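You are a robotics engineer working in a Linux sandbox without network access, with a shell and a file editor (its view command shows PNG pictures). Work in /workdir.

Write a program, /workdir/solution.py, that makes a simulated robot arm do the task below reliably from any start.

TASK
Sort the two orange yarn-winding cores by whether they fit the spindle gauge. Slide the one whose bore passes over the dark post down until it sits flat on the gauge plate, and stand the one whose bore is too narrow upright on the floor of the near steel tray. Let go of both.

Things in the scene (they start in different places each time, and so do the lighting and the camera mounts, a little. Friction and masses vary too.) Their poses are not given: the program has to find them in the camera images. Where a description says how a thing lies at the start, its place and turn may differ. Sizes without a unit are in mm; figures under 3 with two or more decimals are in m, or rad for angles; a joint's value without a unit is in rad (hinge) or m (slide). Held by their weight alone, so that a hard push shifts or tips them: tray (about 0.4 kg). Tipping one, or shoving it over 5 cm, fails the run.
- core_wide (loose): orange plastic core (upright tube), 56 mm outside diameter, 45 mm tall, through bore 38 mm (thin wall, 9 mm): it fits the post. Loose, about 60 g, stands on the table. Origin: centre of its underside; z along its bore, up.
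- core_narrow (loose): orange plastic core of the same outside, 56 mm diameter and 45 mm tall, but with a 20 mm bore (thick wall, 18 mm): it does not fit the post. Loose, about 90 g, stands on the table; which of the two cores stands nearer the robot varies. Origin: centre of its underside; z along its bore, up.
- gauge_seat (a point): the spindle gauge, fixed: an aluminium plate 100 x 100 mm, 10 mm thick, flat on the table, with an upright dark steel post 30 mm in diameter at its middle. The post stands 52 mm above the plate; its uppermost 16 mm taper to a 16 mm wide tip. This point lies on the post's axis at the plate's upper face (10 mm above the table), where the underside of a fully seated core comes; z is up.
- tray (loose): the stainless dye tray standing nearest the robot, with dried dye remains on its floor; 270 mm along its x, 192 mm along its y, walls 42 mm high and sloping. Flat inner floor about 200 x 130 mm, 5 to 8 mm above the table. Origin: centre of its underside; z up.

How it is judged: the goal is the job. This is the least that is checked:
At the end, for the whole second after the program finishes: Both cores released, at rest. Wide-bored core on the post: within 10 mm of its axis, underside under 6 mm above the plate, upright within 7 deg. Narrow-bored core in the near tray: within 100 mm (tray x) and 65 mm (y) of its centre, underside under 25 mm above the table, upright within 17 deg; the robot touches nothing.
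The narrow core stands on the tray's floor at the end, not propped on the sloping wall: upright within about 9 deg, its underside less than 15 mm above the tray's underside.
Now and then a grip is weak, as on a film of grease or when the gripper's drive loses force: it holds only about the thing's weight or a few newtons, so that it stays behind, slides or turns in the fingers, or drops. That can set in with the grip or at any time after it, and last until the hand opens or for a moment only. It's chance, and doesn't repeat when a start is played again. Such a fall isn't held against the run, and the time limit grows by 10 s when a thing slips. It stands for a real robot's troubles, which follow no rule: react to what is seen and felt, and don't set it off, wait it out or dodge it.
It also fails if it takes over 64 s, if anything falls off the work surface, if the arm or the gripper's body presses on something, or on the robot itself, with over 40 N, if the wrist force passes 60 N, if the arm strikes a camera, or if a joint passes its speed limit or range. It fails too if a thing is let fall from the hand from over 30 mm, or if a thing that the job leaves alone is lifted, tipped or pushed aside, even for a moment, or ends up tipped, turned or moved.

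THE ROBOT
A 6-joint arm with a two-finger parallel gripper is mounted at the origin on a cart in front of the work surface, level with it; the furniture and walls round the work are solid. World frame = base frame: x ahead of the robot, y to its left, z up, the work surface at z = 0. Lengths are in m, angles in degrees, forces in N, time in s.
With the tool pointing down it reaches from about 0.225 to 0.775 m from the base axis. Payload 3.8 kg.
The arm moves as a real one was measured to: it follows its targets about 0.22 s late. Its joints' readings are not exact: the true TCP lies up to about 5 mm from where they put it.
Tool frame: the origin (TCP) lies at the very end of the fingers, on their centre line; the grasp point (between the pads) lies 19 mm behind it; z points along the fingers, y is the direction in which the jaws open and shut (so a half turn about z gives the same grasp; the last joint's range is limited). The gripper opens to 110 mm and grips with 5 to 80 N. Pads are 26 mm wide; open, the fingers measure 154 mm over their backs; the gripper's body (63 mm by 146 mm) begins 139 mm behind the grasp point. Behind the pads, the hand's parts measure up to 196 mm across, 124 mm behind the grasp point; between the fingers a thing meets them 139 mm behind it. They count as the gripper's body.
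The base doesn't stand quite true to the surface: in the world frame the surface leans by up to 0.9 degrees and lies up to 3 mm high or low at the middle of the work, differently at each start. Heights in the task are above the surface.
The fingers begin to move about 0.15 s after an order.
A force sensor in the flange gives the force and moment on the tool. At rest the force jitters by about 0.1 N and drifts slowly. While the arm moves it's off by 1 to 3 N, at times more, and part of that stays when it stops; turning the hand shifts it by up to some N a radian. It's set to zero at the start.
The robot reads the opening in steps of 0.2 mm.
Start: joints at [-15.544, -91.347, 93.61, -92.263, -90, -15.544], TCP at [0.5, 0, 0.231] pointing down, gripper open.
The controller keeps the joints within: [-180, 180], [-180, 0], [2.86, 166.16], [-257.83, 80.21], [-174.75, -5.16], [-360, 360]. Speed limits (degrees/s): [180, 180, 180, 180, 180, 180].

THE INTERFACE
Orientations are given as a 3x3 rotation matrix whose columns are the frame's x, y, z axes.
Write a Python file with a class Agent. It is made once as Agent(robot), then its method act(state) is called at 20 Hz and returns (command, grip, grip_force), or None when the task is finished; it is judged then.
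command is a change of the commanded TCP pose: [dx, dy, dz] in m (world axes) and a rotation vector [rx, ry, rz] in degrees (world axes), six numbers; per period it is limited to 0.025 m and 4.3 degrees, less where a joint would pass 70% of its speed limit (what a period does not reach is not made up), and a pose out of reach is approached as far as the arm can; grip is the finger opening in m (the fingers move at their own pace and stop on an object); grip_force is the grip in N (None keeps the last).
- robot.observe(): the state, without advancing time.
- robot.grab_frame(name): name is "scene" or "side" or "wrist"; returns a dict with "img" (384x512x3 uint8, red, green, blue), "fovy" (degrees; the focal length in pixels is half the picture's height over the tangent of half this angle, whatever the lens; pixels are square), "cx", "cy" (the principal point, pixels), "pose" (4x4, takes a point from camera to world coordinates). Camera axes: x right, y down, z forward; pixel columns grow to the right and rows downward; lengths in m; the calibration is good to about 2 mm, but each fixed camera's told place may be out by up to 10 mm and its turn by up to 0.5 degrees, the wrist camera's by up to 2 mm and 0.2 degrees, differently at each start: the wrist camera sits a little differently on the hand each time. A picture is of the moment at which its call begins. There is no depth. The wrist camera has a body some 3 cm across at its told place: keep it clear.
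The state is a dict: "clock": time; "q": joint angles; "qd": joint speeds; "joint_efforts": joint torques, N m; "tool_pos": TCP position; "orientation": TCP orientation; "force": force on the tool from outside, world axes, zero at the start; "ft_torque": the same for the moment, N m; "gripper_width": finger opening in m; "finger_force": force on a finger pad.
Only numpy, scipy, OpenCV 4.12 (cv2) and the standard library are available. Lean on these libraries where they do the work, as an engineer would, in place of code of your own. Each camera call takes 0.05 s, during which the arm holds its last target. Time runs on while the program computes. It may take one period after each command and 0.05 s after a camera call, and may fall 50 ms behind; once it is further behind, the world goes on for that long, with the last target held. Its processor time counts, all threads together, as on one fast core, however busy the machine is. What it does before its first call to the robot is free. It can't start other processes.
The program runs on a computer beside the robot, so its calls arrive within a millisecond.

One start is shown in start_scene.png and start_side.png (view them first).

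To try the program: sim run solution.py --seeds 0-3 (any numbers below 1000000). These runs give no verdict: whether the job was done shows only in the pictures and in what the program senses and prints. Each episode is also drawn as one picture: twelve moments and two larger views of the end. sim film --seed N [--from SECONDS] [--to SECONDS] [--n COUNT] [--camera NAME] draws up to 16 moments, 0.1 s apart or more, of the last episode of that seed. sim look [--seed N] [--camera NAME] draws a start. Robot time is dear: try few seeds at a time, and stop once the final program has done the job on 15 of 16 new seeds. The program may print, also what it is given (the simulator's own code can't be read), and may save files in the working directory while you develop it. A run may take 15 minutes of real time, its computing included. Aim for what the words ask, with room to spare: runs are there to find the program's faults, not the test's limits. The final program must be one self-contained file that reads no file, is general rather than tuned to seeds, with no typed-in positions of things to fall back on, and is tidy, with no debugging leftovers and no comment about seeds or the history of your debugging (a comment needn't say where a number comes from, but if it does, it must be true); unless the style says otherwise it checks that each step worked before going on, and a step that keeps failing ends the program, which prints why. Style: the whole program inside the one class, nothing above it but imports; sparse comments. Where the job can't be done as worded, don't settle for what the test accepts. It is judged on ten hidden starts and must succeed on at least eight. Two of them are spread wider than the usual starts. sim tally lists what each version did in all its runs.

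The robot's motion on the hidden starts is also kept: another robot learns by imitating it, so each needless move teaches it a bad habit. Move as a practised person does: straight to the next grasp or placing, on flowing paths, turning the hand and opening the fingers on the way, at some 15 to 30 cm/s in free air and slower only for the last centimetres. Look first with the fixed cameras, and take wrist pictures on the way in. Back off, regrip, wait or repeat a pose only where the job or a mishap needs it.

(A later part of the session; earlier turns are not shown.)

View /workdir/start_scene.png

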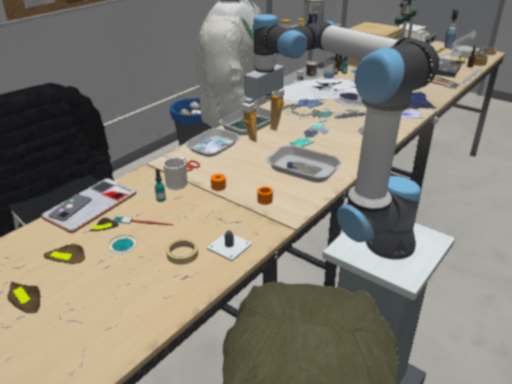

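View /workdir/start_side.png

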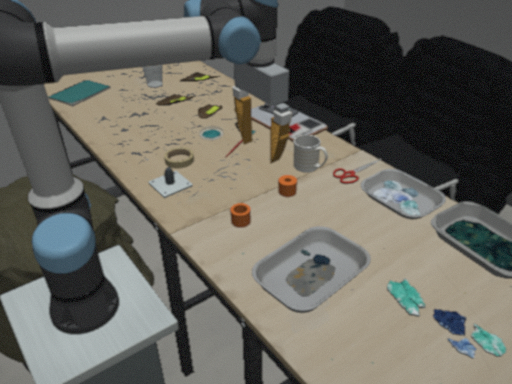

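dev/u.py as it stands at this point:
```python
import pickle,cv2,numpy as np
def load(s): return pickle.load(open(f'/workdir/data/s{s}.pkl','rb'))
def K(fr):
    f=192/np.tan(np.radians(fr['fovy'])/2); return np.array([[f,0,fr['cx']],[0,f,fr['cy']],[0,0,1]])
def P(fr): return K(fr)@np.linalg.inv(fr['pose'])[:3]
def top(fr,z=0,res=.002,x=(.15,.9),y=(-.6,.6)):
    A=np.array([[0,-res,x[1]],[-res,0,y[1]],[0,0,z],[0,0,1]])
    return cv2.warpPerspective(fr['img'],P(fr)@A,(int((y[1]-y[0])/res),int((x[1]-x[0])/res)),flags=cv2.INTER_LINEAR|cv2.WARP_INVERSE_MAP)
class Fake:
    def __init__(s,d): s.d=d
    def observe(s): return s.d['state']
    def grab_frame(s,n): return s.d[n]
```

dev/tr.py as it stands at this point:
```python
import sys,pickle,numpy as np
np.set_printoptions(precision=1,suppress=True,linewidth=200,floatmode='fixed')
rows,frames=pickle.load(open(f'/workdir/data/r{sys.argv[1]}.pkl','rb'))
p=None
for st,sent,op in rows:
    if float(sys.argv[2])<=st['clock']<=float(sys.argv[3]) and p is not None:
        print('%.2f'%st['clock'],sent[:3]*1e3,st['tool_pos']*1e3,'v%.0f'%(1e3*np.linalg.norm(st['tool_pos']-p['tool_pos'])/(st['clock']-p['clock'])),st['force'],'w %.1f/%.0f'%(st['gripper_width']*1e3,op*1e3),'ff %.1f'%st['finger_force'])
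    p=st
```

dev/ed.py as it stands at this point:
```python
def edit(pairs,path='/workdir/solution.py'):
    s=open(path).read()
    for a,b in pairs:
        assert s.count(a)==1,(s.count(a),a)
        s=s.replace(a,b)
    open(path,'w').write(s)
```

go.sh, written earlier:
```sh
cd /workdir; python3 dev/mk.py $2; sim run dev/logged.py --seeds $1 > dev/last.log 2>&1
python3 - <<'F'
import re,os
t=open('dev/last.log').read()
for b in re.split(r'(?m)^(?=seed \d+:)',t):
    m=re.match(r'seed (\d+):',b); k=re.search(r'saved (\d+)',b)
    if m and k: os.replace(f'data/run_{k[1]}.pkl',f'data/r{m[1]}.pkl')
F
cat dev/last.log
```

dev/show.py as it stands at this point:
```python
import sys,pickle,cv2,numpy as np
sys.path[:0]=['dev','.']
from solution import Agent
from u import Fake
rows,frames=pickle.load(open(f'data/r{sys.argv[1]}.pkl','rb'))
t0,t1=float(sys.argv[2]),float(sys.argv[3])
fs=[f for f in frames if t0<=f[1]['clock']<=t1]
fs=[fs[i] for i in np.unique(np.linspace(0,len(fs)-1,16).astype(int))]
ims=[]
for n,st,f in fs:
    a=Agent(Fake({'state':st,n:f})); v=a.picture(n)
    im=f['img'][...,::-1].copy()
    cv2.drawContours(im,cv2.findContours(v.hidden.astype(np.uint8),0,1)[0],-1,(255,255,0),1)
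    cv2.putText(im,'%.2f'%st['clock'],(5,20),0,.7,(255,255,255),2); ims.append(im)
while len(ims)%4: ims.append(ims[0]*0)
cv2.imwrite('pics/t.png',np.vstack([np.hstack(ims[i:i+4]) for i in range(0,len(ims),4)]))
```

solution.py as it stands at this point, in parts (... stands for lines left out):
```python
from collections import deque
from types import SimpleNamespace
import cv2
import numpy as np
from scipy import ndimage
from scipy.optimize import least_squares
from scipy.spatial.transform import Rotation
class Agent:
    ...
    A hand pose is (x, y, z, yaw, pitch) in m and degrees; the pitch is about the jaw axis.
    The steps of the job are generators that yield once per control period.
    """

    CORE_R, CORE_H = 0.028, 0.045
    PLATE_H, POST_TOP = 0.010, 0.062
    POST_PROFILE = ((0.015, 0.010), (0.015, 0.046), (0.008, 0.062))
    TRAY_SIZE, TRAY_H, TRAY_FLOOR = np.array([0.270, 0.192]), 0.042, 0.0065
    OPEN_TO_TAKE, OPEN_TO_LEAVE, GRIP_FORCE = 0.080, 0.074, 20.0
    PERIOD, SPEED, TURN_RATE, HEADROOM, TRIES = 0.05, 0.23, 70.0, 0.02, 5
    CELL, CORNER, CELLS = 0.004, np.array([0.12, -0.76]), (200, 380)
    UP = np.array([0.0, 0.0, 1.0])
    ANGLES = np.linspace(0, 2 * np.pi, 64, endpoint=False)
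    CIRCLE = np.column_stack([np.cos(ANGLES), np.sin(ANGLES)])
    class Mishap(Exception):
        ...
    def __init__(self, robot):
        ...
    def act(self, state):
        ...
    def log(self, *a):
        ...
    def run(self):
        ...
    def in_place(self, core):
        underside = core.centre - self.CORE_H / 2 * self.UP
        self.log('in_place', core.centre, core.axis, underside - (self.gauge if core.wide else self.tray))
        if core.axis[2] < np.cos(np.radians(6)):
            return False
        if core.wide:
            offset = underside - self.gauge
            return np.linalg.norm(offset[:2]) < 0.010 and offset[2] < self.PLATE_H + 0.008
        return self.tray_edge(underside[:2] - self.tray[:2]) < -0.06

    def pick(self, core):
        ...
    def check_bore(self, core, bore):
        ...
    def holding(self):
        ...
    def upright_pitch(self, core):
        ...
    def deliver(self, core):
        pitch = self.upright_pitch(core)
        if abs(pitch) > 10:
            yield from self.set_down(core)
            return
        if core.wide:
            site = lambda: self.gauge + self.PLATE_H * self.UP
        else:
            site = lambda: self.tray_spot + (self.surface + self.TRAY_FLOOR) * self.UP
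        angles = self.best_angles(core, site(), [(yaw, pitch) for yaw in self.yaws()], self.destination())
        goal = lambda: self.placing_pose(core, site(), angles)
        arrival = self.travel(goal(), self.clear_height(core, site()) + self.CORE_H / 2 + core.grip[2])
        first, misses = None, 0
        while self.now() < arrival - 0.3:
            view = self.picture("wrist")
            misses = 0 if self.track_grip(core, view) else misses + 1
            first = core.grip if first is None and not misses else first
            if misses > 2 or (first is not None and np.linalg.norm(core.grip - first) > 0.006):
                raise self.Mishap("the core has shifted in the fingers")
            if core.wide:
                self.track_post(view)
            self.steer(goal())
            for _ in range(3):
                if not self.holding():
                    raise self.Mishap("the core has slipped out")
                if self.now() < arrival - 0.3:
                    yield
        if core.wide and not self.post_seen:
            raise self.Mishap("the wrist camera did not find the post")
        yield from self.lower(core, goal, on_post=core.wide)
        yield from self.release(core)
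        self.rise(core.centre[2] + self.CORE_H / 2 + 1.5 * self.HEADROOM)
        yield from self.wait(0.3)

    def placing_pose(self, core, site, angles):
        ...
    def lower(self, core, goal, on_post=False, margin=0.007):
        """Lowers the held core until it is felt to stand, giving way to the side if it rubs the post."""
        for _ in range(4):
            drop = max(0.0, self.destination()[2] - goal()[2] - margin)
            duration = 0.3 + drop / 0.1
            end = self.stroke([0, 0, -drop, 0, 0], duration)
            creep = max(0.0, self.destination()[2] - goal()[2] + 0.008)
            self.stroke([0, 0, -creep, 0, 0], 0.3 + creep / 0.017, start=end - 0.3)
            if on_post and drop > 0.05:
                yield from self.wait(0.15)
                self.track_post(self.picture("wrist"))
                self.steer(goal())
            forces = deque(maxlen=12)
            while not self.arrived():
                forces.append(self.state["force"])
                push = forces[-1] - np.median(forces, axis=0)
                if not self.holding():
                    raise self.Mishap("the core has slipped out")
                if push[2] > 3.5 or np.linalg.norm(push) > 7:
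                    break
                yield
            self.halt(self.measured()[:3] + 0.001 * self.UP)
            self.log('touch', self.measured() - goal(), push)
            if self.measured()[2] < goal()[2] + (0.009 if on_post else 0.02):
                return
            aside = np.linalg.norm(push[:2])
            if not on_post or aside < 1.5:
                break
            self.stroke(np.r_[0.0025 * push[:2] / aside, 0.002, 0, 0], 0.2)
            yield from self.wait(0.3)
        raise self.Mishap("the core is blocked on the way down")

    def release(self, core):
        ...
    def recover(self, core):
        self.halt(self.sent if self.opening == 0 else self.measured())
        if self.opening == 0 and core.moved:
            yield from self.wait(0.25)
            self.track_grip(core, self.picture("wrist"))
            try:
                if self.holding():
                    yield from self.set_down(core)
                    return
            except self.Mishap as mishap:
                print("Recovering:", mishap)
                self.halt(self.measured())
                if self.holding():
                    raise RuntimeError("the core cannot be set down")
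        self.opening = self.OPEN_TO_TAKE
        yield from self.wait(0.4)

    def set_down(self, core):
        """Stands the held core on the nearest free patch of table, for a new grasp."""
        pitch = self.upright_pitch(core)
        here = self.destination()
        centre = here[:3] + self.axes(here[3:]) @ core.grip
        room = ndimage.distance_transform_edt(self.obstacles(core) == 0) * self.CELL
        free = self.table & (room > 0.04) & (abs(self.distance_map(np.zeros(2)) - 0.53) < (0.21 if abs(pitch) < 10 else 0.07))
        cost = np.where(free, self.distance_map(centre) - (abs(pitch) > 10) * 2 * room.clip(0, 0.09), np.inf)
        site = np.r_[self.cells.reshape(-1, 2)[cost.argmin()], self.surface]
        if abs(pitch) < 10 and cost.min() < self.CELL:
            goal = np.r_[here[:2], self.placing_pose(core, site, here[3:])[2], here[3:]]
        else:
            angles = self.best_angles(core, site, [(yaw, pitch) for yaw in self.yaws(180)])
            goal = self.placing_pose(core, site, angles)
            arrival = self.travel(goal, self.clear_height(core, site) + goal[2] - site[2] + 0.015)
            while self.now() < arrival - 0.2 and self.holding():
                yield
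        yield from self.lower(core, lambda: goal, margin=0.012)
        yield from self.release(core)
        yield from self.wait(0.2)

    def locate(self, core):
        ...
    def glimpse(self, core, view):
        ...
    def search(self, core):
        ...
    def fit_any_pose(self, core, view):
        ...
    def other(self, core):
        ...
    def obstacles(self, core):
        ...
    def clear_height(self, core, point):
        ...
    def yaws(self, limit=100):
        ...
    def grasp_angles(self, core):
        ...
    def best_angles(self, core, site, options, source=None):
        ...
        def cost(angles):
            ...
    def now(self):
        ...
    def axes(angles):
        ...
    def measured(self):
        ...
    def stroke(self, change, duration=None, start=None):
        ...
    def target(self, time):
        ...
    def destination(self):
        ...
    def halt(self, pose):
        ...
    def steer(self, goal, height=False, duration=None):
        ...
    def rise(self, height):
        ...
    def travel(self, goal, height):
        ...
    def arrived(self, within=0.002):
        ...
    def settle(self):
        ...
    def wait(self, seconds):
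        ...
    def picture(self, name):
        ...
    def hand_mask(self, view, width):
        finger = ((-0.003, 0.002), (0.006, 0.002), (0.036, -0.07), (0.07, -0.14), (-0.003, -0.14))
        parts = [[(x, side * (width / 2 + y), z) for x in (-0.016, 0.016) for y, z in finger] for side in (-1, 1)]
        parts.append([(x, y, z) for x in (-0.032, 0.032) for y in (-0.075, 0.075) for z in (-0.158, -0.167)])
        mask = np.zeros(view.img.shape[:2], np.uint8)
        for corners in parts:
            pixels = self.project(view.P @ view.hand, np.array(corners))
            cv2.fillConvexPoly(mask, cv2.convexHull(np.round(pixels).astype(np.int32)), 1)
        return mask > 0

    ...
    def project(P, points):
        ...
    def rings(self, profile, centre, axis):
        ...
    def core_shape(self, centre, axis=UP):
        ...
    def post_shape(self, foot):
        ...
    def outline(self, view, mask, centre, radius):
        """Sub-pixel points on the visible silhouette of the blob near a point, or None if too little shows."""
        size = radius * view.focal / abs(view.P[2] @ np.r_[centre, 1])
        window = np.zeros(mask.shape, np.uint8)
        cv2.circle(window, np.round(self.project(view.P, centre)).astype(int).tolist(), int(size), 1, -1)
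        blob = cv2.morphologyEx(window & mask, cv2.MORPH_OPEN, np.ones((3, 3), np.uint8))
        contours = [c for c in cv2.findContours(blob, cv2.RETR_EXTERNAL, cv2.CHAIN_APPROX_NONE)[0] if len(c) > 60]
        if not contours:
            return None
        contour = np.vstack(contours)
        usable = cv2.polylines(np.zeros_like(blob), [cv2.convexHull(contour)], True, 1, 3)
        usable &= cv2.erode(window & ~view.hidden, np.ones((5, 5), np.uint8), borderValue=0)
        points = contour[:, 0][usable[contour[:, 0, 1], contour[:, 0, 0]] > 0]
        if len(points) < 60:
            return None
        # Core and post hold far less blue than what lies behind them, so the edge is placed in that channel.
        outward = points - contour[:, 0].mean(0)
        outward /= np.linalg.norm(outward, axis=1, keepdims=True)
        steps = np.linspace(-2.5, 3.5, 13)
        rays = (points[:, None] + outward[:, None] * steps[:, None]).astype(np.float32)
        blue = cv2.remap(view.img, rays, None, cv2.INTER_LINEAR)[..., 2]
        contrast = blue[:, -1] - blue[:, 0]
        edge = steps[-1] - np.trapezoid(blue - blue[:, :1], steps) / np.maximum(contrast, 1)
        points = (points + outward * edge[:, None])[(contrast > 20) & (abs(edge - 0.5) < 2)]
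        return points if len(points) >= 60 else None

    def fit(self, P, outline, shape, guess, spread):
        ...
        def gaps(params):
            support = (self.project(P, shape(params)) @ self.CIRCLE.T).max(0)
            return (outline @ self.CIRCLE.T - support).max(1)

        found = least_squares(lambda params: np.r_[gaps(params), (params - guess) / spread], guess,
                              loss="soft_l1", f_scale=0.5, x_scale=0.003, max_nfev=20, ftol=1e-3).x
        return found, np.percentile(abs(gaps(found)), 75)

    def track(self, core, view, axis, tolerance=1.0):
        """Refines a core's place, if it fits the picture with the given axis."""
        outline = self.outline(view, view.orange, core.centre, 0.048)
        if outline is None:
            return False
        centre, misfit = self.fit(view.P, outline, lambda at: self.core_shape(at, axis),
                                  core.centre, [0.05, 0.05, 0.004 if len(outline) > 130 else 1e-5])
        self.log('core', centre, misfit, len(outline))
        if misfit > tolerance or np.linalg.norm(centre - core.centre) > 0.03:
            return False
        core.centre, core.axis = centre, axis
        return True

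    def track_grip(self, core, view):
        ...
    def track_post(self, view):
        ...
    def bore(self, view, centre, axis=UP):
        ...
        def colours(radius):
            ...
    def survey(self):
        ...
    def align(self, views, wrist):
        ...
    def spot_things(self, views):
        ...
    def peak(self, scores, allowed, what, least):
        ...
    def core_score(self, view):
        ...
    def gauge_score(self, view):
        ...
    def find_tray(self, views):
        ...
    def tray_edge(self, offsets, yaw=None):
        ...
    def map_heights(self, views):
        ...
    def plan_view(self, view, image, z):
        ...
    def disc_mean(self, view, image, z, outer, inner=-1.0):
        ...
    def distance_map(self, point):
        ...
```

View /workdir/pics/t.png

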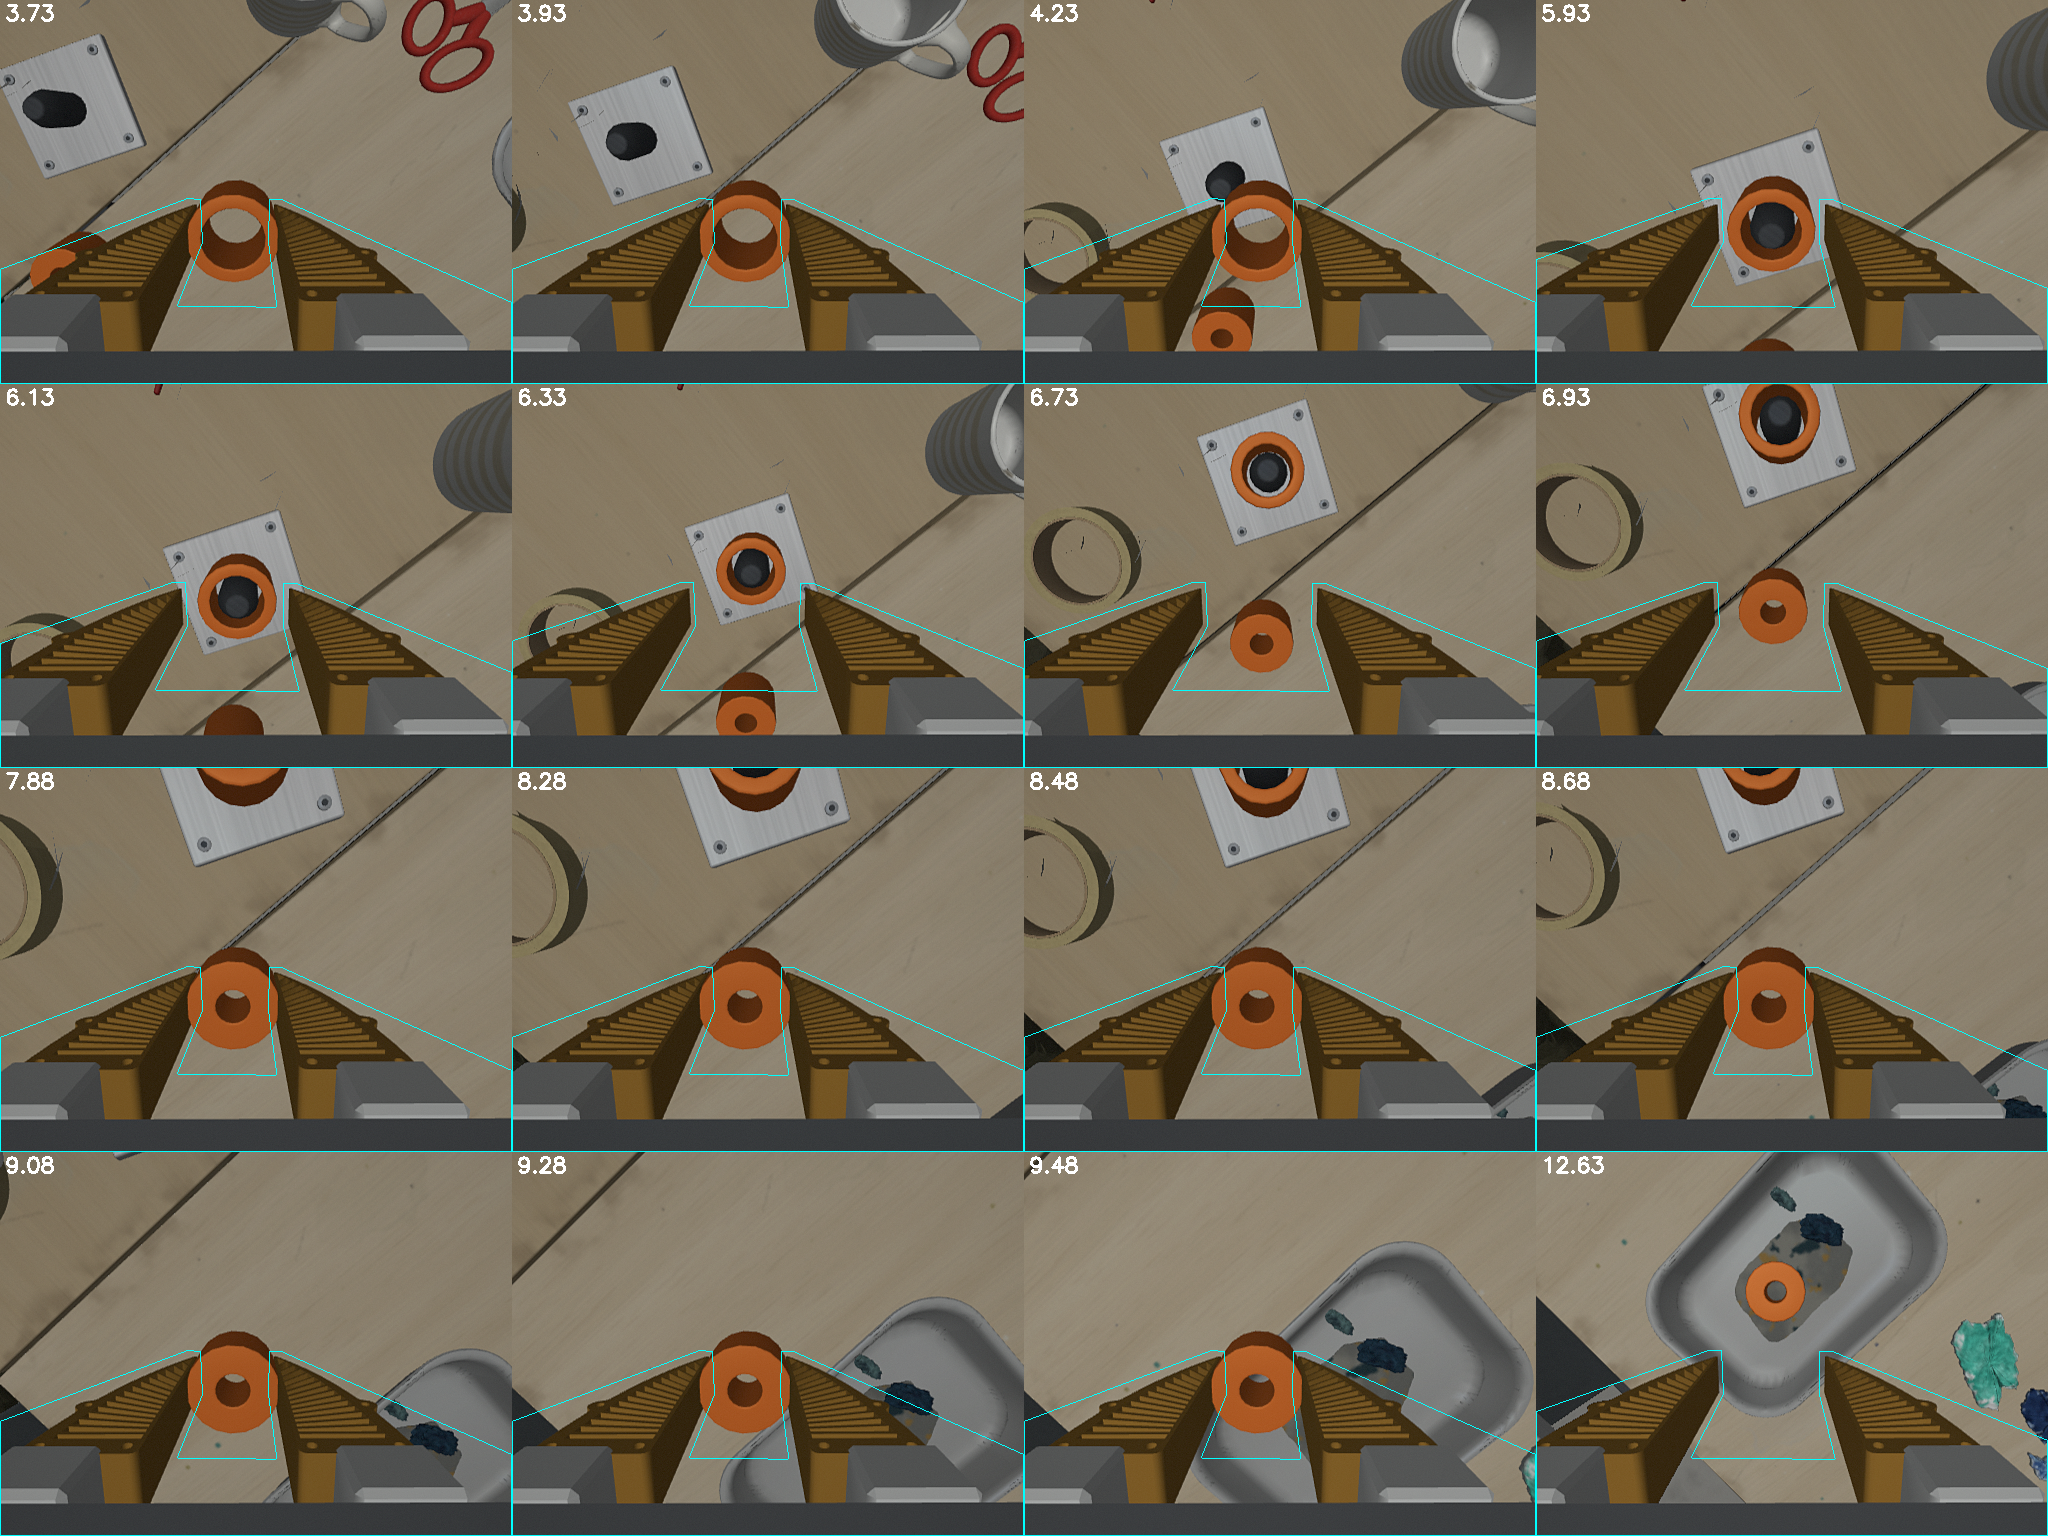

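```bash
cd /workdir; sed -i 's/for x in (-0.032, 0.032) for y/for x in (-0.025, 0.025) for y/' solution.py; bash dev/go.sh 2-7 | grep -vE '^ +[0-9.]+ (core|grip|post) .* 0\.[0-6][0-9]* [0-9]+$'
```

```text
seed 2: ran (12.52 s, 0.17 s of it while the program computed)
  peaks (forces smoothed over 0.04 s; joint_speed as a share of its limit): {'wrist_N': 23.66, 'joint_speed': 0.27}
  printed:
    1.72 bore 0.4952
    4.87 touch [ 0.0001  0.      0.0022  0.0001 -0.0147] [-3.9793 -1.1386 16.4586]
    5.42 in_place [0.5536 0.2324 0.0329] [0. 0. 1.] [0.001  0.0002 0.0131]
    6.82 bore 0.0059
    10.12 touch [ 0.0001  0.     -0.0011  0.0015 -0.0156] [0.5197 1.9622 6.4857]
    10.67 in_place [ 0.5568 -0.1626  0.0226] [0. 0. 1.] [-0.0112  0.0014  0.0001]
    saved 42381
seed 3: ran (16.92 s, 0.17 s of it while the program computed)
  peaks (forces smoothed over 0.04 s; joint_speed as a share of its limit): {'wrist_N': 17.42, 'joint_speed': 0.34}
  printed:
    1.93 bore 0.3958
    Recovering: the core has shifted in the fingers
    3.88 in_place [0.6866 0.04   0.0219] [0. 0. 1.] [ 0.1686 -0.224  -0.0006]
    4.47 bore 0.6275
    8.53 touch [ 0.0001  0.     -0.0038  0.0002 -0.0066] [-2.3524 -0.3437 11.1551]
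    9.07 in_place [0.5187 0.2643 0.0311] [0. 0. 1.] [0.0007 0.0004 0.0062]
    10.53 core [ 0.5589 -0.0687  0.0225] 0.7093 117
    11.07 bore 0.0138
    14.53 touch [ 0.0001  0.     -0.0042  0.0016 -0.0058] [0.0259 1.8241 5.725 ]
    15.07 core [ 0.4684 -0.2468  0.0206] 0.7808 241
    15.07 in_place [ 0.4684 -0.2468  0.0206] [0. 0. 1.] [-0.0116  0.0012 -0.0019]
    saved 42484
seed 4: ran (15.19 s, 0.24 s of it while the program computed)
  peaks (forces smoothed over 0.04 s; joint_speed as a share of its limit): {'wrist_N': 24.75, 'joint_speed': 0.38}
  printed:
    1.92 bore 0.3897
    6.32 touch [ 0.     -0.     -0.0004 -0.0001  0.0024] [-3.1225 -1.3756 14.641 ]
    6.87 in_place [0.3696 0.232  0.0323] [0. 0. 1.] [0.0013 0.0007 0.0106]
    8.47 bore 0.006
    12.07 touch [ 0.      0.     -0.0005  0.0006 -0.0063] [-0.2055  1.8866  6.5025]
    12.62 core [ 0.6007 -0.2322  0.0255] 1.3657 247
    13.47 core [ 0.6007 -0.2311  0.0273] 1.1022 155
    13.47 any [ 0.6013 -0.2293  0.0354] [0.0492 0.075  0.996 ] [0.4856 0.665  0.5955 0.6417 0.4847 2.5234 2.8338 2.4715 2.6851]
    13.82 core [ 0.601  -0.2309  0.0281] 1.0873 149
    13.82 any [ 0.6014 -0.2291  0.0362] [0.0559 0.0787 0.9953] [0.4411 0.4419 0.5361 0.5965 0.4311 2.604  2.946  2.6326 2.6172]
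    13.82 in_place [ 0.6014 -0.2291  0.0362] [0.0559 0.0787 0.9953] [-0.0106  0.0029  0.0137]
    saved 39606
seed 5: ran (13.72 s, 0.17 s of it while the program computed)
  peaks (forces smoothed over 0.04 s; joint_speed as a share of its limit): {'wrist_N': 19.05, 'joint_speed': 0.31}
  printed:
    1.73 bore 0.3429
    3.17 post [0.546  0.2138] 0.8123 161
    5.17 touch [ 0.0003  0.     -0.0035  0.0002 -0.0253] [-2.228  -0.6952 14.6962]
    5.72 in_place [0.5476 0.2139 0.0319] [0. 0. 1.] [0.0012 0.0004 0.0072]
    6.92 bore 0.0155
    11.32 touch [ 0.0001 -0.     -0.0048  0.0023 -0.0005] [0.3681 1.4428 7.9469]
    11.88 core [ 0.4881 -0.2875  0.0172] 0.8957 229
    11.88 in_place [ 0.4881 -0.2875  0.0172] [0. 0. 1.] [-0.0119  0.0005 -0.0053]
    saved 40809
seed 6: ran (14.12 s, 0.17 s of it while the program computed)
  peaks (forces smoothed over 0.04 s; joint_speed as a share of its limit): {'wrist_N': 18.86, 'joint_speed': 0.32}
  printed:
    1.92 bore 0.3941
    5.57 touch [ 0.0001  0.     -0.0004 -0.0003 -0.0082] [-2.2546 -1.5218 12.8617]
    6.12 in_place [0.6008 0.2312 0.0347] [0. 0. 1.] [0.0012 0.0003 0.0104]
    7.72 bore 0.0077
    11.07 touch [ 0.0002  0.     -0.0014  0.0017 -0.0112] [0.1166 2.0714 7.9994]
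    11.62 core [ 0.4565 -0.1764  0.0265] 1.3478 242
    12.47 core [ 0.4569 -0.1755  0.028 ] 1.1051 150
    12.47 any [ 0.4577 -0.1738  0.0362] [0.0851 0.0546 0.9949] [0.5273 0.5935 0.6081 0.5959 0.5911 2.6619 2.5248 2.8817 2.4931]
    12.82 core [ 0.4571 -0.1755  0.0283] 1.2022 152
    12.82 any [ 0.4578 -0.1738  0.0367] [0.0867 0.0585 0.9945] [0.5394 0.552  0.5729 0.5996 0.5392 2.8509 2.7429 2.8768 2.5701]
    12.82 in_place [ 0.4578 -0.1738  0.0367] [0.0867 0.0585 0.9945] [-0.0102  0.0022  0.0142]
    saved 38604
seed 7: ran (14.72 s, 0.17 s of it while the program computed)
  peaks (forces smoothed over 0.04 s; joint_speed as a share of its limit): {'wrist_N': 25.83, 'joint_speed': 0.29}
  printed:
    1.52 bore 0.3528
    5.57 touch [ 0.0004  0.0001  0.0033  0.0004 -0.061 ] [-3.6604 -1.0584 17.8624]
    6.12 in_place [0.5089 0.3151 0.0367] [0. 0. 1.] [0.0014 0.0003 0.0141]
    8.12 bore 0.0102
    12.32 touch [-0.0001  0.0001 -0.0064 -0.0003  0.0044] [ 0.5675 -0.0982 -0.0845]
    12.87 core [ 0.5153 -0.2403  0.0223] 0.9545 229
    12.87 in_place [ 0.5153 -0.2403  0.0223] [0. 0. 1.] [-0.0127 -0.0003 -0.0002]
    saved 43636
seed 2 drawn, picture: /workdir/pics/film_23_2.png
seed 3 drawn, picture: /workdir/pics/film_23_3.png
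seed 4 drawn, picture: /workdir/pics/film_23_4.png
seed 5 drawn, picture: /workdir/pics/film_23_5.png
seed 6 drawn, picture: /workdir/pics/film_23_6.png
seed 7 drawn, picture: /workdir/pics/film_23_7.png
6 run
```

```bash
cd /workdir; cat > dev/crop.py <<'E'
import sys,pickle,cv2,numpy as np
sys.path[:0]=['dev','.']
from solution import Agent
from u import *
ims=[]
for spec in sys.argv[1:]:
    seed,t,x,y=spec.split(','); c=np.array([float(x),float(y),.028])
    rows,frames=pickle.load(open(f'data/r{seed}.pkl','rb'))
    n,st,f=min(frames,key=lambda f:abs(f[1]['clock']-float(t)+.05))
    a=Agent(Fake({'state':st,n:f})); v=a.picture(n)
    o=a.outline(v,v.orange,c,.048); u=a.project(v.P,c).astype(int).clip(60,320)
    im=cv2.resize(f['img'][u[1]-60:u[1]+60,u[0]-60:u[0]+60,::-1],None,fx=4,fy=4,interpolation=cv2.INTER_CUBIC)
    if o is not None:
      p,e=a.fit(v.P,o,a.core_shape,c,.05); print(spec,p.round(4),e)
      for q in a.project(v.P,a.core_shape(p)): cv2.circle(im,tuple(((q-u+60.5)*4).astype(int).tolist()),1,(255,0,0),-1)
      for p in o: cv2.circle(im,tuple(((p-u+60.5)*4).astype(int).tolist()),1,(0,255,0),-1)
    ims.append(im)
while len(ims)%4: ims.append(ims[0]*0)
cv2.imwrite('pics/t.png',np.vstack([np.hstack(ims[i:i+4]) for i in range(0,len(ims),4)]))
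E
python3 dev/crop.py 4,12.62,.6,-.232 4,13.47,.6,-.232 6,11.62,.457,-.176 6,12.47,.457,-.176 2,10.67,.557,-.163 7,12.87,.515,-.24 5,11.88,.488,-.287 6,6.12,.6,.231; sed -n '/seed 3: ran/,/4.47/p' dev/last.log; python3 dev/tr.py 3 2.2 5.3; python3 dev/tr.py 7 11.5 12.9
```

View /workdir/pics/t.png

```text
4,12.62,.6,-.232 [ 0.6007 -0.2322  0.0255] 1.3647853594812576
4,13.47,.6,-.232 [ 0.6007 -0.2311  0.0272] 1.1032077877770092
6,11.62,.457,-.176 [ 0.4565 -0.1764  0.0265] 1.351390190003599
6,12.47,.457,-.176 [ 0.4569 -0.1755  0.0279] 1.1052283408978312
2,10.67,.557,-.163 [ 0.5568 -0.1626  0.0226] 0.5914669246188993
7,12.87,.515,-.24 [ 0.5153 -0.2403  0.0223] 0.9544885351940735
5,11.88,.488,-.287 [ 0.4881 -0.2875  0.0172] 0.8996017007182218
6,6.12,.6,.231 [0.6008 0.2312 0.0347] 0.44654523069012697
seed 3: ran (16.92 s, 0.17 s of it while the program computed)
  peaks (forces smoothed over 0.04 s; joint_speed as a share of its limit): {'wrist_N': 17.42, 'joint_speed': 0.34}
  printed:
    0.38 core [0.7122 0.0344 0.0225] 0.2077 63
    0.57 core [0.7122 0.0344 0.0225] 0.2462 65
    0.78 core [0.712  0.0343 0.0225] 0.2897 77
    0.97 core [0.7116 0.034  0.0225] 0.4799 111
    1.18 core [0.7104 0.0335 0.0227] 0.5633 164
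    1.38 core [0.7096 0.0334 0.0254] 0.2717 169
    1.57 core [0.7096 0.0336 0.0264] 0.3311 179
    1.77 core [0.7096 0.033  0.0249] 0.4482 188
    1.93 bore 0.3958
    2.73 grip [ 0.0012  0.0001 -0.0079] 0.2873 140
    2.92 grip [ 0.0012  0.0002 -0.007 ] 0.2594 146
    3.12 grip [0.0038 0.0003 0.0089] 0.2756 138
    Recovering: the core has shifted in the fingers
    3.88 core [0.6866 0.04   0.0219] 0.2936 131
    3.88 in_place [0.6866 0.04   0.0219] [0. 0. 1.] [ 0.1686 -0.224  -0.0006]
    3.92 core [0.6867 0.0403 0.0231] 0.3601 164
    4.12 core [0.6866 0.0404 0.0231] 0.3757 166
    4.33 core [0.6868 0.0405 0.0233] 0.3819 193
    4.47 bore 0.6275
2.23 [709.6  33.0  14.9] [709.2  33.0  30.2] v95 [-1.9  0.6 -0.6] w 80.0/80 ff 0.0
2.27 [709.6  33.0  14.9] [709.3  33.0  26.1] v82 [-1.5  0.2 -0.9] w 80.0/80 ff 0.0
2.33 [709.6  33.0  14.9] [709.4  33.0  22.7] v67 [-1.8 -0.0 -0.9] w 80.0/80 ff 0.0
2.38 [709.6  33.0  14.9] [709.5  33.0  20.2] v50 [-2.2  0.0 -0.8] w 80.0/80 ff 0.0
2.42 [709.6  33.0  14.9] [709.5  33.0  18.4] v37 [-1.8 -0.4 -0.7] w 80.0/0 ff 0.0
2.48 [709.6  33.0  14.9] [709.5  33.0  17.2] v25 [-1.8 -0.3 -1.1] w 80.0/0 ff 0.0
2.52 [709.6  33.0  14.9] [709.5  33.0  16.4] v16 [-2.3 -0.1 -0.7] w 80.0/0 ff 0.0
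2.58 [709.6  33.0  14.9] [709.6  33.0  15.8] v11 [-2.3  0.0 -0.6] w 80.0/0 ff 0.0
2.62 [709.6  33.0  14.9] [709.6  33.0  15.5] v7 [-1.9  0.3 -0.7] w 70.9/0 ff 0.0
2.67 [709.7  33.1  19.5] [709.6  33.0  15.3] v4 [-3.0  0.3  1.7] w 54.2/0 ff 20.5
2.77 [709.8  33.2  25.0] [709.7  33.0  15.3] v1 [-3.0  0.1  1.8] w 54.5/0 ff 20.0
2.83 [709.9  33.5  32.3] [709.6  33.0  15.4] v4 [-2.4  0.1 -1.7] w 54.5/0 ff 20.0
2.88 [710.2  33.9  50.4] [709.5  33.0  16.4] v19 [-2.3 -0.6 -1.5] w 54.9/0 ff 6.0
2.98 [710.3  34.0  60.2] [709.6  33.2  22.0] v56 [-1.9 -0.2 -1.7] w 54.2/0 ff 4.4
3.02 [710.3  34.0  69.8] [709.7  33.3  26.0] v81 [-2.0 -0.4 -3.0] w 54.2/0 ff 4.3
3.08 [710.3  34.0  69.8] [709.7  33.5  32.2] v123 [-3.7 -0.5 -2.0] w 54.0/0 ff 4.3
3.17 [710.3  34.0  69.8] [710.4  33.7  48.3] v161 [-1.7  1.2 -0.9] w 50.9/0 ff 2.4
3.23 [710.3  34.0  69.8] [710.7  33.7  55.2] v139 [-2.2 -1.0  0.4] w 19.8/0 ff 0.0
3.27 [710.3  34.0  69.8] [710.7  33.8  60.1] v98 [-2.3  0.8 -0.2] w 6.7/0 ff 0.0
3.33 [710.3  34.0  69.8] [710.6  33.9  63.4] v67 [-2.4 -0.3  0.0] w 2.4/0 ff 0.0
3.38 [710.3  34.0  69.8] [710.6  33.9  65.7] v45 [-2.3 -0.1 -0.6] w 0.7/80 ff 0.0
3.48 [710.3  34.0  69.8] [710.4  34.0  68.1] v24 [-1.9  0.2 -0.5] w 0.5/80 ff 0.0
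3.52 [710.3  34.0  69.8] [710.4  34.0  68.7] v12 [-2.0 -0.2 -0.7] w 0.5/80 ff 0.0
3.58 [710.3  34.0  69.8] [710.3  34.0  69.1] v8 [-2.4  0.1 -0.6] w 0.5/80 ff 0.0
3.62 [710.3  34.0  69.8] [710.3  34.0  69.3] v5 [-2.2 -0.1 -1.1] w 9.6/80 ff 0.0
3.67 [710.3  34.0  69.8] [710.3  34.0  69.5] v3 [-2.4 -0.1 -1.0] w 26.5/80 ff 0.0
3.73 [710.3  34.0  69.8] [710.3  34.0  69.6] v2 [-2.4  0.2 -0.9] w 46.0/80 ff 0.0
3.77 [710.3  34.0  69.8] [710.3  34.0  69.6] v1 [-2.4  0.1 -1.0] w 65.6/80 ff 0.0
3.83 [706.9  34.9  69.8] [710.3  34.0  69.7] v1 [-2.4  0.1 -1.1] w 75.0/80 ff 0.0
3.98 [703.2  35.9  69.3] [710.3  34.0  69.7] v0 [-2.4  0.1 -0.8] w 79.8/80 ff 0.0
4.03 [698.7  37.1  67.7] [710.1  34.0  69.8] v4 [-1.9 -0.1 -1.0] w 80.0/80 ff 0.0
4.08 [690.4  39.4  61.6] [709.1  34.3  69.6] v19 [-2.5 -0.1 -0.5] w 80.0/80 ff 0.0
4.17 [687.8  40.1  57.3] [705.3  35.3  69.1] v40 [-1.5  0.5 -0.6] w 80.0/80 ff 0.0
4.22 [686.7  40.3  52.4] [703.0  36.0  68.4] v51 [-0.9 -0.2  0.3] w 80.0/80 ff 0.0
4.28 [686.7  40.4  41.5] [699.8  36.8  66.7] v73 [-1.1 -0.1 -0.1] w 80.0/80 ff 0.0
4.38 [686.7  40.4  36.0] [693.6  38.5  61.0] v87 [-2.5 -0.3 -0.3] w 80.0/80 ff 0.0
4.42 [686.7  40.4  30.7] [691.5  39.1  57.8] v78 [-2.5  0.5  0.8] w 80.0/80 ff 0.0
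4.47 [686.7  40.5  25.9] [690.0  39.5  53.5] v90 [-2.4  0.7  0.8] w 80.0/80 ff 0.0
4.53 [686.8  40.5  21.6] [689.0  39.8  48.5] v103 [-2.3  0.3  0.1] w 80.0/80 ff 0.0
4.58 [686.8  40.5  18.1] [688.2  40.0  43.2] v107 [-2.5  0.6 -0.1] w 80.0/80 ff 0.0
4.62 [686.8  40.5  15.4] [687.7  40.2  38.0] v105 [-2.8  1.1 -0.2] w 80.0/80 ff 0.0
4.67 [686.8  40.5  13.8] [687.4  40.3  33.0] v100 [-2.4  0.2 -0.7] w 80.0/80 ff 0.0
4.72 [686.8  40.5  13.3] [687.2  40.4  28.5] v92 [-2.1  0.6 -0.8] w 80.0/80 ff 0.0
4.78 [686.8  40.5  13.3] [687.0  40.4  24.4] v80 [-2.7  0.1 -1.3] w 80.0/80 ff 0.0
4.83 [686.8  40.5  13.3] [686.9  40.4  21.1] v67 [-2.6  1.0 -0.7] w 80.0/80 ff 0.0
4.88 [686.8  40.5  13.3] [686.9  40.5  18.6] v50 [-1.9  0.8 -1.2] w 80.0/80 ff 0.0
4.92 [686.8  40.5  13.3] [686.8  40.5  16.8] v37 [-2.0 -0.1 -1.6] w 80.0/0 ff 0.0
4.97 [686.8  40.5  13.3] [686.7  40.5  15.5] v25 [-2.7  0.3 -1.1] w 80.0/0 ff 0.0
5.03 [686.8  40.5  13.3] [686.7  40.5  14.7] v16 [-1.9 -0.1 -1.1] w 80.0/0 ff 0.0
5.08 [686.8  40.5  13.3] [686.8  40.5  14.2] v10 [-1.3 -0.3 -0.8] w 80.0/0 ff 0.0
5.12 [686.8  40.5  13.3] [686.8  40.5  13.9] v7 [-1.5  0.0 -0.6] w 70.9/0 ff 0.0
5.17 [686.8  40.5  13.3] [686.8  40.5  13.7] v4 [-0.2 -1.4 -0.2] w 54.0/0 ff 5.1
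5.22 [686.8  40.5  17.9] [686.8  40.5  13.6] v1 [-2.4  0.2  1.0] w 53.3/0 ff 20.0
11.52 [ 516.3 -240.5   25.0] [ 516.4 -240.3   34.4] v62 [-1.4  1.3 -1.6] w 54.5/0 ff 20.0
11.57 [ 516.3 -240.5   24.1] [ 516.3 -240.3   31.9] v50 [-1.7  0.5 -1.6] w 54.5/0 ff 20.0
11.62 [ 516.3 -240.5   23.1] [ 516.3 -240.4   29.9] v40 [-1.1  0.8 -0.7] w 54.5/0 ff 20.0
11.67 [ 516.3 -240.5   22.1] [ 516.3 -240.4   28.3] v33 [-1.5  1.3 -0.9] w 54.5/0 ff 20.0
11.72 [ 516.3 -240.5   21.2] [ 516.3 -240.4   26.9] v27 [-1.5  0.8 -0.4] w 54.5/0 ff 20.0
11.77 [ 516.3 -240.5   20.2] [ 516.3 -240.4   25.7] v24 [-1.4  0.9 -0.9] w 54.5/0 ff 20.0
11.82 [ 516.3 -240.5   19.2] [ 516.3 -240.4   24.6] v23 [-1.7  1.4 -0.9] w 54.5/0 ff 20.0
11.87 [ 516.3 -240.5   18.3] [ 516.3 -240.4   23.5] v21 [-2.2  1.6 -0.9] w 54.5/0 ff 20.0
11.92 [ 516.3 -240.5   17.4] [ 516.3 -240.4   22.5] v21 [-1.3  1.5 -0.6] w 54.5/0 ff 20.0
11.97 [ 516.3 -240.5   16.6] [ 516.3 -240.4   21.5] v20 [-1.1  1.5 -1.0] w 54.5/0 ff 20.0
12.02 [ 516.3 -240.5   15.9] [ 516.3 -240.4   20.5] v20 [-1.3  1.4 -1.1] w 54.5/0 ff 20.0
12.07 [ 516.3 -240.5   15.3] [ 516.3 -240.4   19.5] v19 [-1.4  0.9 -0.9] w 54.5/0 ff 20.0
12.12 [ 516.3 -240.5   14.8] [ 516.3 -240.4   18.6] v18 [-1.1  1.4 -0.6] w 54.5/0 ff 20.0
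12.17 [ 516.3 -240.5   14.4] [ 516.3 -240.4   17.8] v17 [-1.1  1.2 -0.8] w 54.5/0 ff 20.0
12.22 [ 516.3 -240.5   14.2] [ 516.3 -240.4   17.0] v16 [-0.6  1.2 -0.6] w 54.5/0 ff 20.0
12.27 [ 516.3 -240.5   14.1] [ 516.3 -240.4   16.3] v14 [-0.8  1.2 -1.0] w 54.5/0 ff 20.0
12.32 [ 516.3 -240.4   16.7] [ 516.3 -240.4   15.7] v12 [-1.1  1.2 -0.5] w 54.5/74 ff 20.0
12.37 [ 516.3 -240.4   16.7] [ 516.4 -240.4   15.3] v8 [-1.6  2.4  3.7] w 54.5/74 ff 20.0
12.42 [ 516.3 -240.4   16.7] [ 516.5 -240.4   15.2] v2 [-1.8  2.5  4.2] w 54.5/74 ff 20.0
12.47 [ 516.3 -240.4   16.7] [ 516.3 -240.5   15.4] v5 [-2.4  1.2  1.2] w 54.5/74 ff 20.0
12.52 [ 516.3 -240.4   17.9] [ 516.3 -240.4   15.7] v5 [-1.8  1.3  0.1] w 63.4/74 ff 0.0
12.57 [ 516.3 -240.4   21.3] [ 516.3 -240.4   16.0] v6 [-1.6  1.5  0.2] w 70.4/74 ff 0.0
12.62 [ 516.3 -240.4   26.7] [ 516.3 -240.4   16.3] v6 [-1.4  1.6 -0.1] w 72.8/74 ff 0.0
12.67 [ 516.3 -240.4   33.7] [ 516.2 -240.4   16.8] v11 [-1.1  2.0 -0.4] w 73.5/74 ff 0.0
12.72 [ 516.3 -240.4   41.7] [ 516.2 -240.3   18.1] v26 [-1.5  2.0 -0.3] w 73.7/74 ff 0.0
12.77 [ 516.3 -240.4   50.2] [ 516.1 -240.3   20.5] v48 [-1.7  1.9 -0.9] w 74.0/74 ff 0.0
12.82 [ 516.3 -240.4   65.9] [ 516.1 -240.3   24.2] v74 [-1.2  1.4 -0.9] w 74.0/74 ff 0.0
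```

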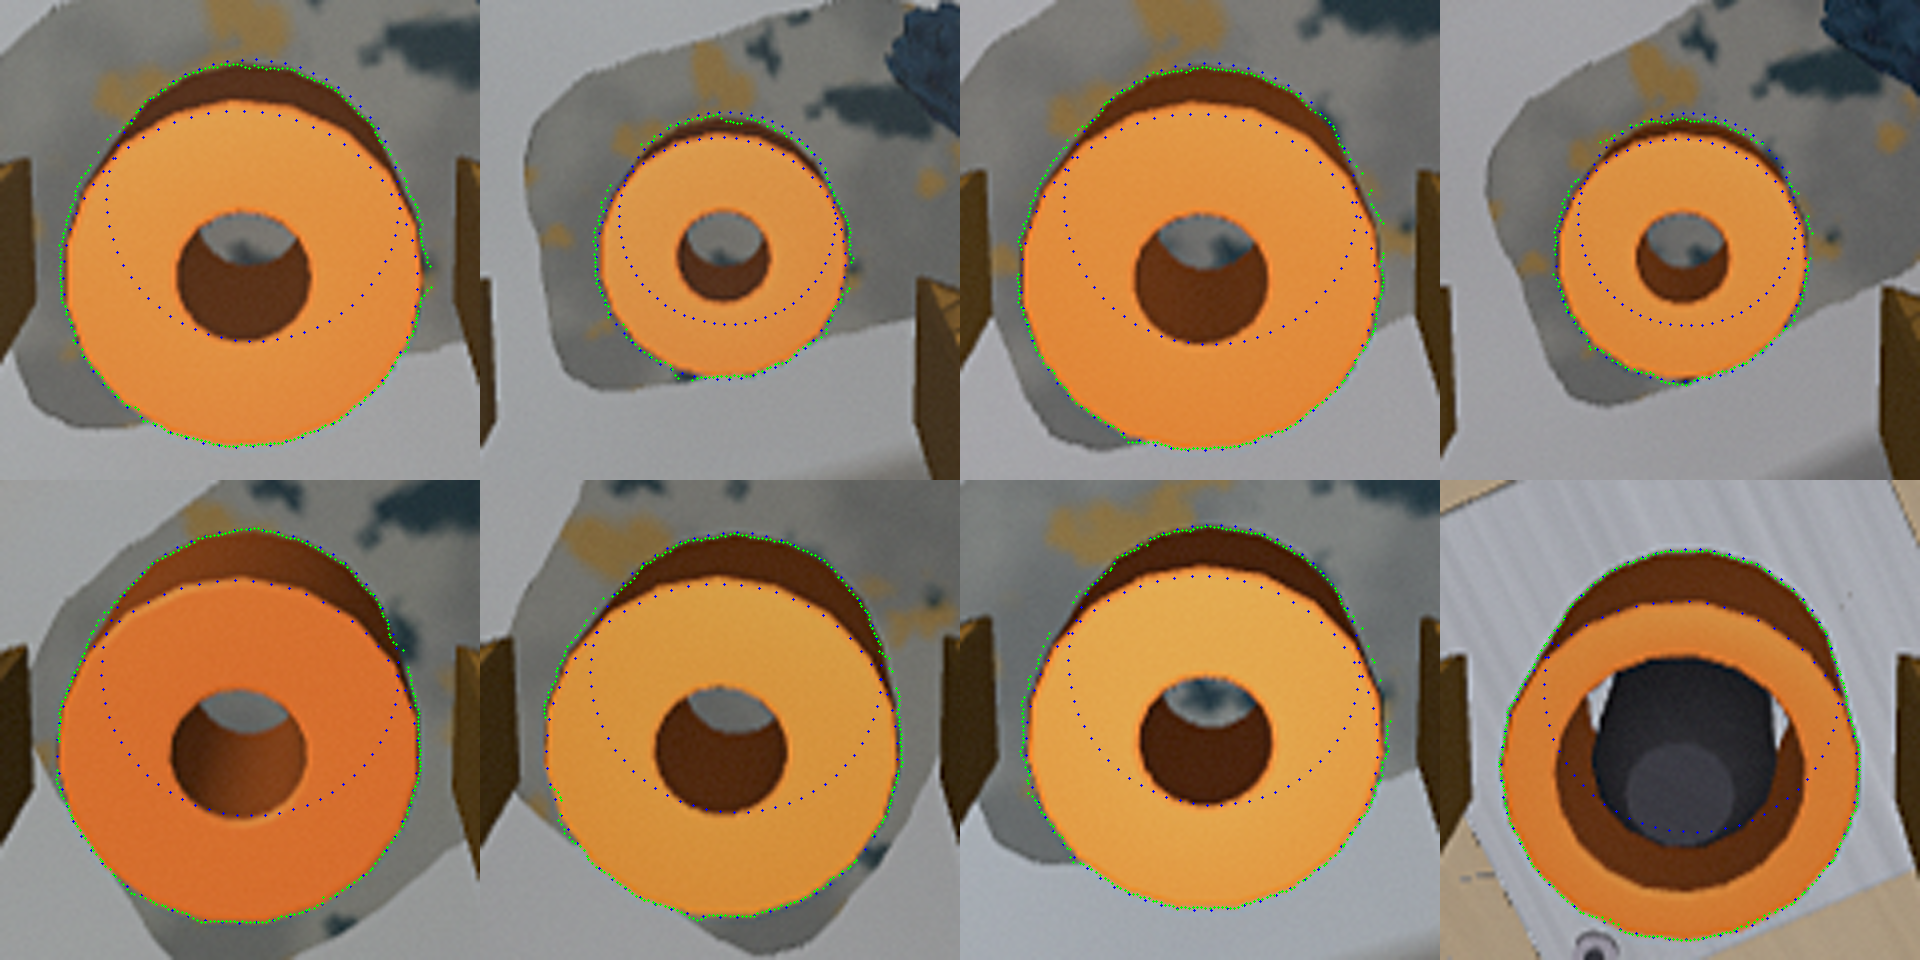

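```bash
cd /workdir; python3 - <<'E'
import sys; sys.path.insert(0,'dev')
from ed import edit
edit([
("""        # Core and post hold far less blue than what lies behind them, so the edge is placed in that channel.
""","""        # Core and post are less blue than what lies behind them, so the edge is placed by blueness.
"""),
("cv2.INTER_LINEAR)[..., 2]","cv2.INTER_LINEAR) @ [-0.45, 0, 1]"),
("(contrast > 20)","(contrast > 15)"),
("0.042, 0.0065","0.042, 0.005"),
("goal()[2] + 0.008)","goal()[2] + 0.011)"),
("tolerance=1.0","tolerance=1.5"),
("np.cos(np.radians(6))","np.cos(np.radians(9))"),
("self.PLATE_H + 0.008","self.PLATE_H + 0.014"),
("self.tray[:2]) < -0.06\n","self.tray[:2]) < -0.066\n"),
("""                    raise self.Mishap("the core has slipped out")
                if self.now() < arrival - 0.3:
""","""                    raise self.Mishap("the core has slipped out")
                if self.state["finger_force"] < 0.4 * self.GRIP_FORCE and self.now() < arrival - 0.8:
                    raise self.Mishap("the grip has gone weak")
                if self.now() < arrival - 0.3:
"""),
("""        self.halt(self.sent if self.opening == 0 else self.measured())
        if self.opening == 0 and core.moved:
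            yield from self.wait(0.25)
""","""        here = self.measured()
        self.halt(np.r_[(here[:2] + self.sent[:2]) / 2, here[2]])
        if self.opening == 0 and core.moved:
            yield
"""),
("""        cost = np.where(free, self""","""        in_tray = self.tray_edge(self.cells - self.tray[:2]) < -0.08
        free |= in_tray & (not core.wide and abs(pitch) < 10)
        cost = np.where(free, self"""),
("""        site = np.r_[self.cells.reshape(-1, 2)[cost.argmin()], self.surface]
""","""        site = np.r_[self.cells.reshape(-1, 2)[cost.argmin()], self.surface + self.heights.flat[cost.argmin()]]
"""),
("on the nearest free patch of table, for a new grasp.","on the nearest free patch, for a new grasp."),
])
E
python3 dev/crop.py 4,12.62,.6,-.232 4,13.47,.6,-.232 6,11.62,.457,-.176 6,12.47,.457,-.176 2,10.67,.557,-.163 7,12.87,.515,-.24 5,11.88,.488,-.287 6,6.12,.6,.231; bash dev/go.sh 8-13 | grep -vE '^ +[0-9.]+ (core|grip|post) .* 0\.[0-6][0-9]* [0-9]+$'
```

```text
4,12.62,.6,-.232 [ 0.6007 -0.2322  0.0252] 1.086495785609344
4,13.47,.6,-.232 [ 0.6003 -0.2326  0.0219] 1.0389364721117431
6,11.62,.457,-.176 [ 0.4564 -0.1767  0.0258] 1.0071648770976225
6,12.47,.457,-.176 [ 0.4561 -0.1767  0.023 ] 0.9951051031386697
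2,10.67,.557,-.163 [ 0.5566 -0.1627  0.0219] 0.3716958135896675
7,12.87,.515,-.24 [ 0.515  -0.2404  0.0215] 0.596649864178346
5,11.88,.488,-.287 [ 0.4882 -0.2876  0.017 ] 0.8379552302742184
6,6.12,.6,.231 [0.6007 0.231  0.0342] 0.3501545725519577
seed 8: ran (14.27 s, 0.17 s of it while the program computed)
  peaks (forces smoothed over 0.04 s; joint_speed as a share of its limit): {'wrist_N': 21.14, 'joint_speed': 0.26}
  printed:
    1.72 bore 0.4107
    5.57 touch [ 0.0002  0.0001  0.0017  0.0008 -0.0378] [-2.3037 -0.3889 14.9868]
    6.12 in_place [0.5128 0.3587 0.0308] [0. 0. 1.] [0.0011 0.0004 0.0124]
    8.32 bore 0.0108
    11.87 touch [ 0.0001  0.      0.0025  0.0008 -0.0086] [-0.2766  1.4544  6.4856]
    12.42 core [ 0.5562 -0.2807  0.0235] 0.7482 239
    12.42 in_place [ 0.5562 -0.2807  0.0235] [0. 0. 1.] [-0.0118 -0.0007  0.001 ]
    saved 42302
seed 9: ran (13.36 s, 0.16 s of it while the program computed)
  peaks (forces smoothed over 0.04 s; joint_speed as a share of its limit): {'wrist_N': 25.35, 'joint_speed': 0.29}
  printed:
    1.51 bore 0.3494
    5.31 touch [ 0.0001  0.      0.0006 -0.     -0.0232] [-3.2928 -1.278  15.5734]
    5.86 in_place [0.501  0.2629 0.0298] [0. 0. 1.] [0.0013 0.0004 0.0116]
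    7.86 bore 0.0083
    10.96 touch [ 0.0001  0.      0.0024  0.0009 -0.0048] [0.3383 2.2237 6.523 ]
    11.51 core [ 0.5443 -0.2256  0.025 ] 1.0096 255
    11.51 in_place [ 0.5443 -0.2256  0.025 ] [0. 0. 1.] [-0.0117 -0.0016  0.0025]
    saved 41083
seed 10: ran (14.97 s, 0.17 s of it while the program computed)
  peaks (forces smoothed over 0.04 s; joint_speed as a share of its limit): {'wrist_N': 21.75, 'joint_speed': 0.38}
  printed:
    2.12 bore 0.5058
    6.22 touch [ 0.0001  0.      0.0001  0.001  -0.0065] [-1.5632 -0.3345  7.8444]
    6.78 in_place [0.4387 0.3138 0.0333] [0. 0. 1.] [0.0011 0.0003 0.0148]
    9.18 bore 0.0172
    12.57 touch [ 0.      0.0001  0.0013  0.0004 -0.0053] [-0.8728  1.9972  6.734 ]
    13.12 core [ 0.4653 -0.2767  0.0225] 1.0408 251
    13.12 in_place [ 0.4653 -0.2767  0.0225] [0. 0. 1.] [-0.0107 -0.0007 -0.    ]
    saved 41856
seed 11: ran (13.86 s, 0.16 s of it while the program computed)
  peaks (forces smoothed over 0.04 s; joint_speed as a share of its limit): {'wrist_N': 28.77, 'joint_speed': 0.37}
  printed:
    1.71 bore 0.5407
    3.96 post [0.4157 0.2248] 1.0675 139
    4.16 post [0.417  0.2234] 1.3603 118
    5.56 touch [ 0.0001  0.      0.0022  0.0002 -0.0042] [-3.4089 -0.7067 16.2186]
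    6.11 in_place [0.42   0.2219 0.0255] [0. 0. 1.] [0.0012 0.0005 0.0134]
    7.36 core [0.6338 0.0642 0.0042] 0.9491 122
    7.71 bore 0.0084
    11.46 touch [ 0.0001 -0.      0.0028 -0.0005 -0.0059] [0.0876 1.5858 5.411 ]
    12.01 core [ 0.4485 -0.1868  0.0203] 0.8183 264
    12.01 in_place [ 0.4485 -0.1868  0.0203] [0. 0. 1.] [-0.0115  0.0012 -0.0022]
    saved 43442
seed 12: ran (14.62 s, 0.17 s of it while the program computed)
  peaks (forces smoothed over 0.04 s; joint_speed as a share of its limit): {'wrist_N': 23.4, 'joint_speed': 0.37}
  printed:
    1.72 bore 0.3943
    5.57 touch [-0.     -0.     -0.003   0.0002  0.0044] [-3.0202 -0.1999  9.2539]
    6.12 in_place [0.3981 0.2093 0.0301] [0. 0. 1.] [0.0009 0.0005 0.0076]
    8.32 bore 0.0113
    12.22 touch [ 0.0001  0.     -0.0009  0.0009 -0.0091] [-0.0592  1.3938  5.9691]
    12.77 core [ 0.4365 -0.2827  0.027 ] 0.8668 251
    12.77 in_place [ 0.4365 -0.2827  0.027 ] [0. 0. 1.] [-0.0115  0.0013  0.0045]
    saved 40997
seed 13: ran (13.38 s, 0.18 s of it while the program computed)
  peaks (forces smoothed over 0.04 s; joint_speed as a share of its limit): {'wrist_N': 19.06, 'joint_speed': 0.22}
  printed:
    2.13 bore 0.5178
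    5.18 touch [-0.     -0.      0.0033 -0.      0.0116] [-2.1217 -1.2535 10.9041]
    5.73 in_place [0.5124 0.2945 0.0327] [0. 0. 1.] [0.0009 0.0001 0.0135]
    7.13 bore 0.0098
    10.98 touch [ 0.0002 -0.      0.0002  0.0021 -0.0192] [1.2691 2.8973 8.7107]
    11.53 core [ 0.4086 -0.2224  0.0238] 0.9826 261
    11.53 in_place [ 0.4086 -0.2224  0.0238] [0. 0. 1.] [-0.0114  0.0016  0.0013]
    saved 40321
seed 8 drawn, picture: /workdir/pics/film_29_8.png
seed 9 drawn, picture: /workdir/pics/film_29_9.png
seed 10 drawn, picture: /workdir/pics/film_29_10.png
seed 11 drawn, picture: /workdir/pics/film_29_11.png
seed 12 drawn, picture: /workdir/pics/film_29_12.png
seed 13 drawn, picture: /workdir/pics/film_29_13.png
6 run
```

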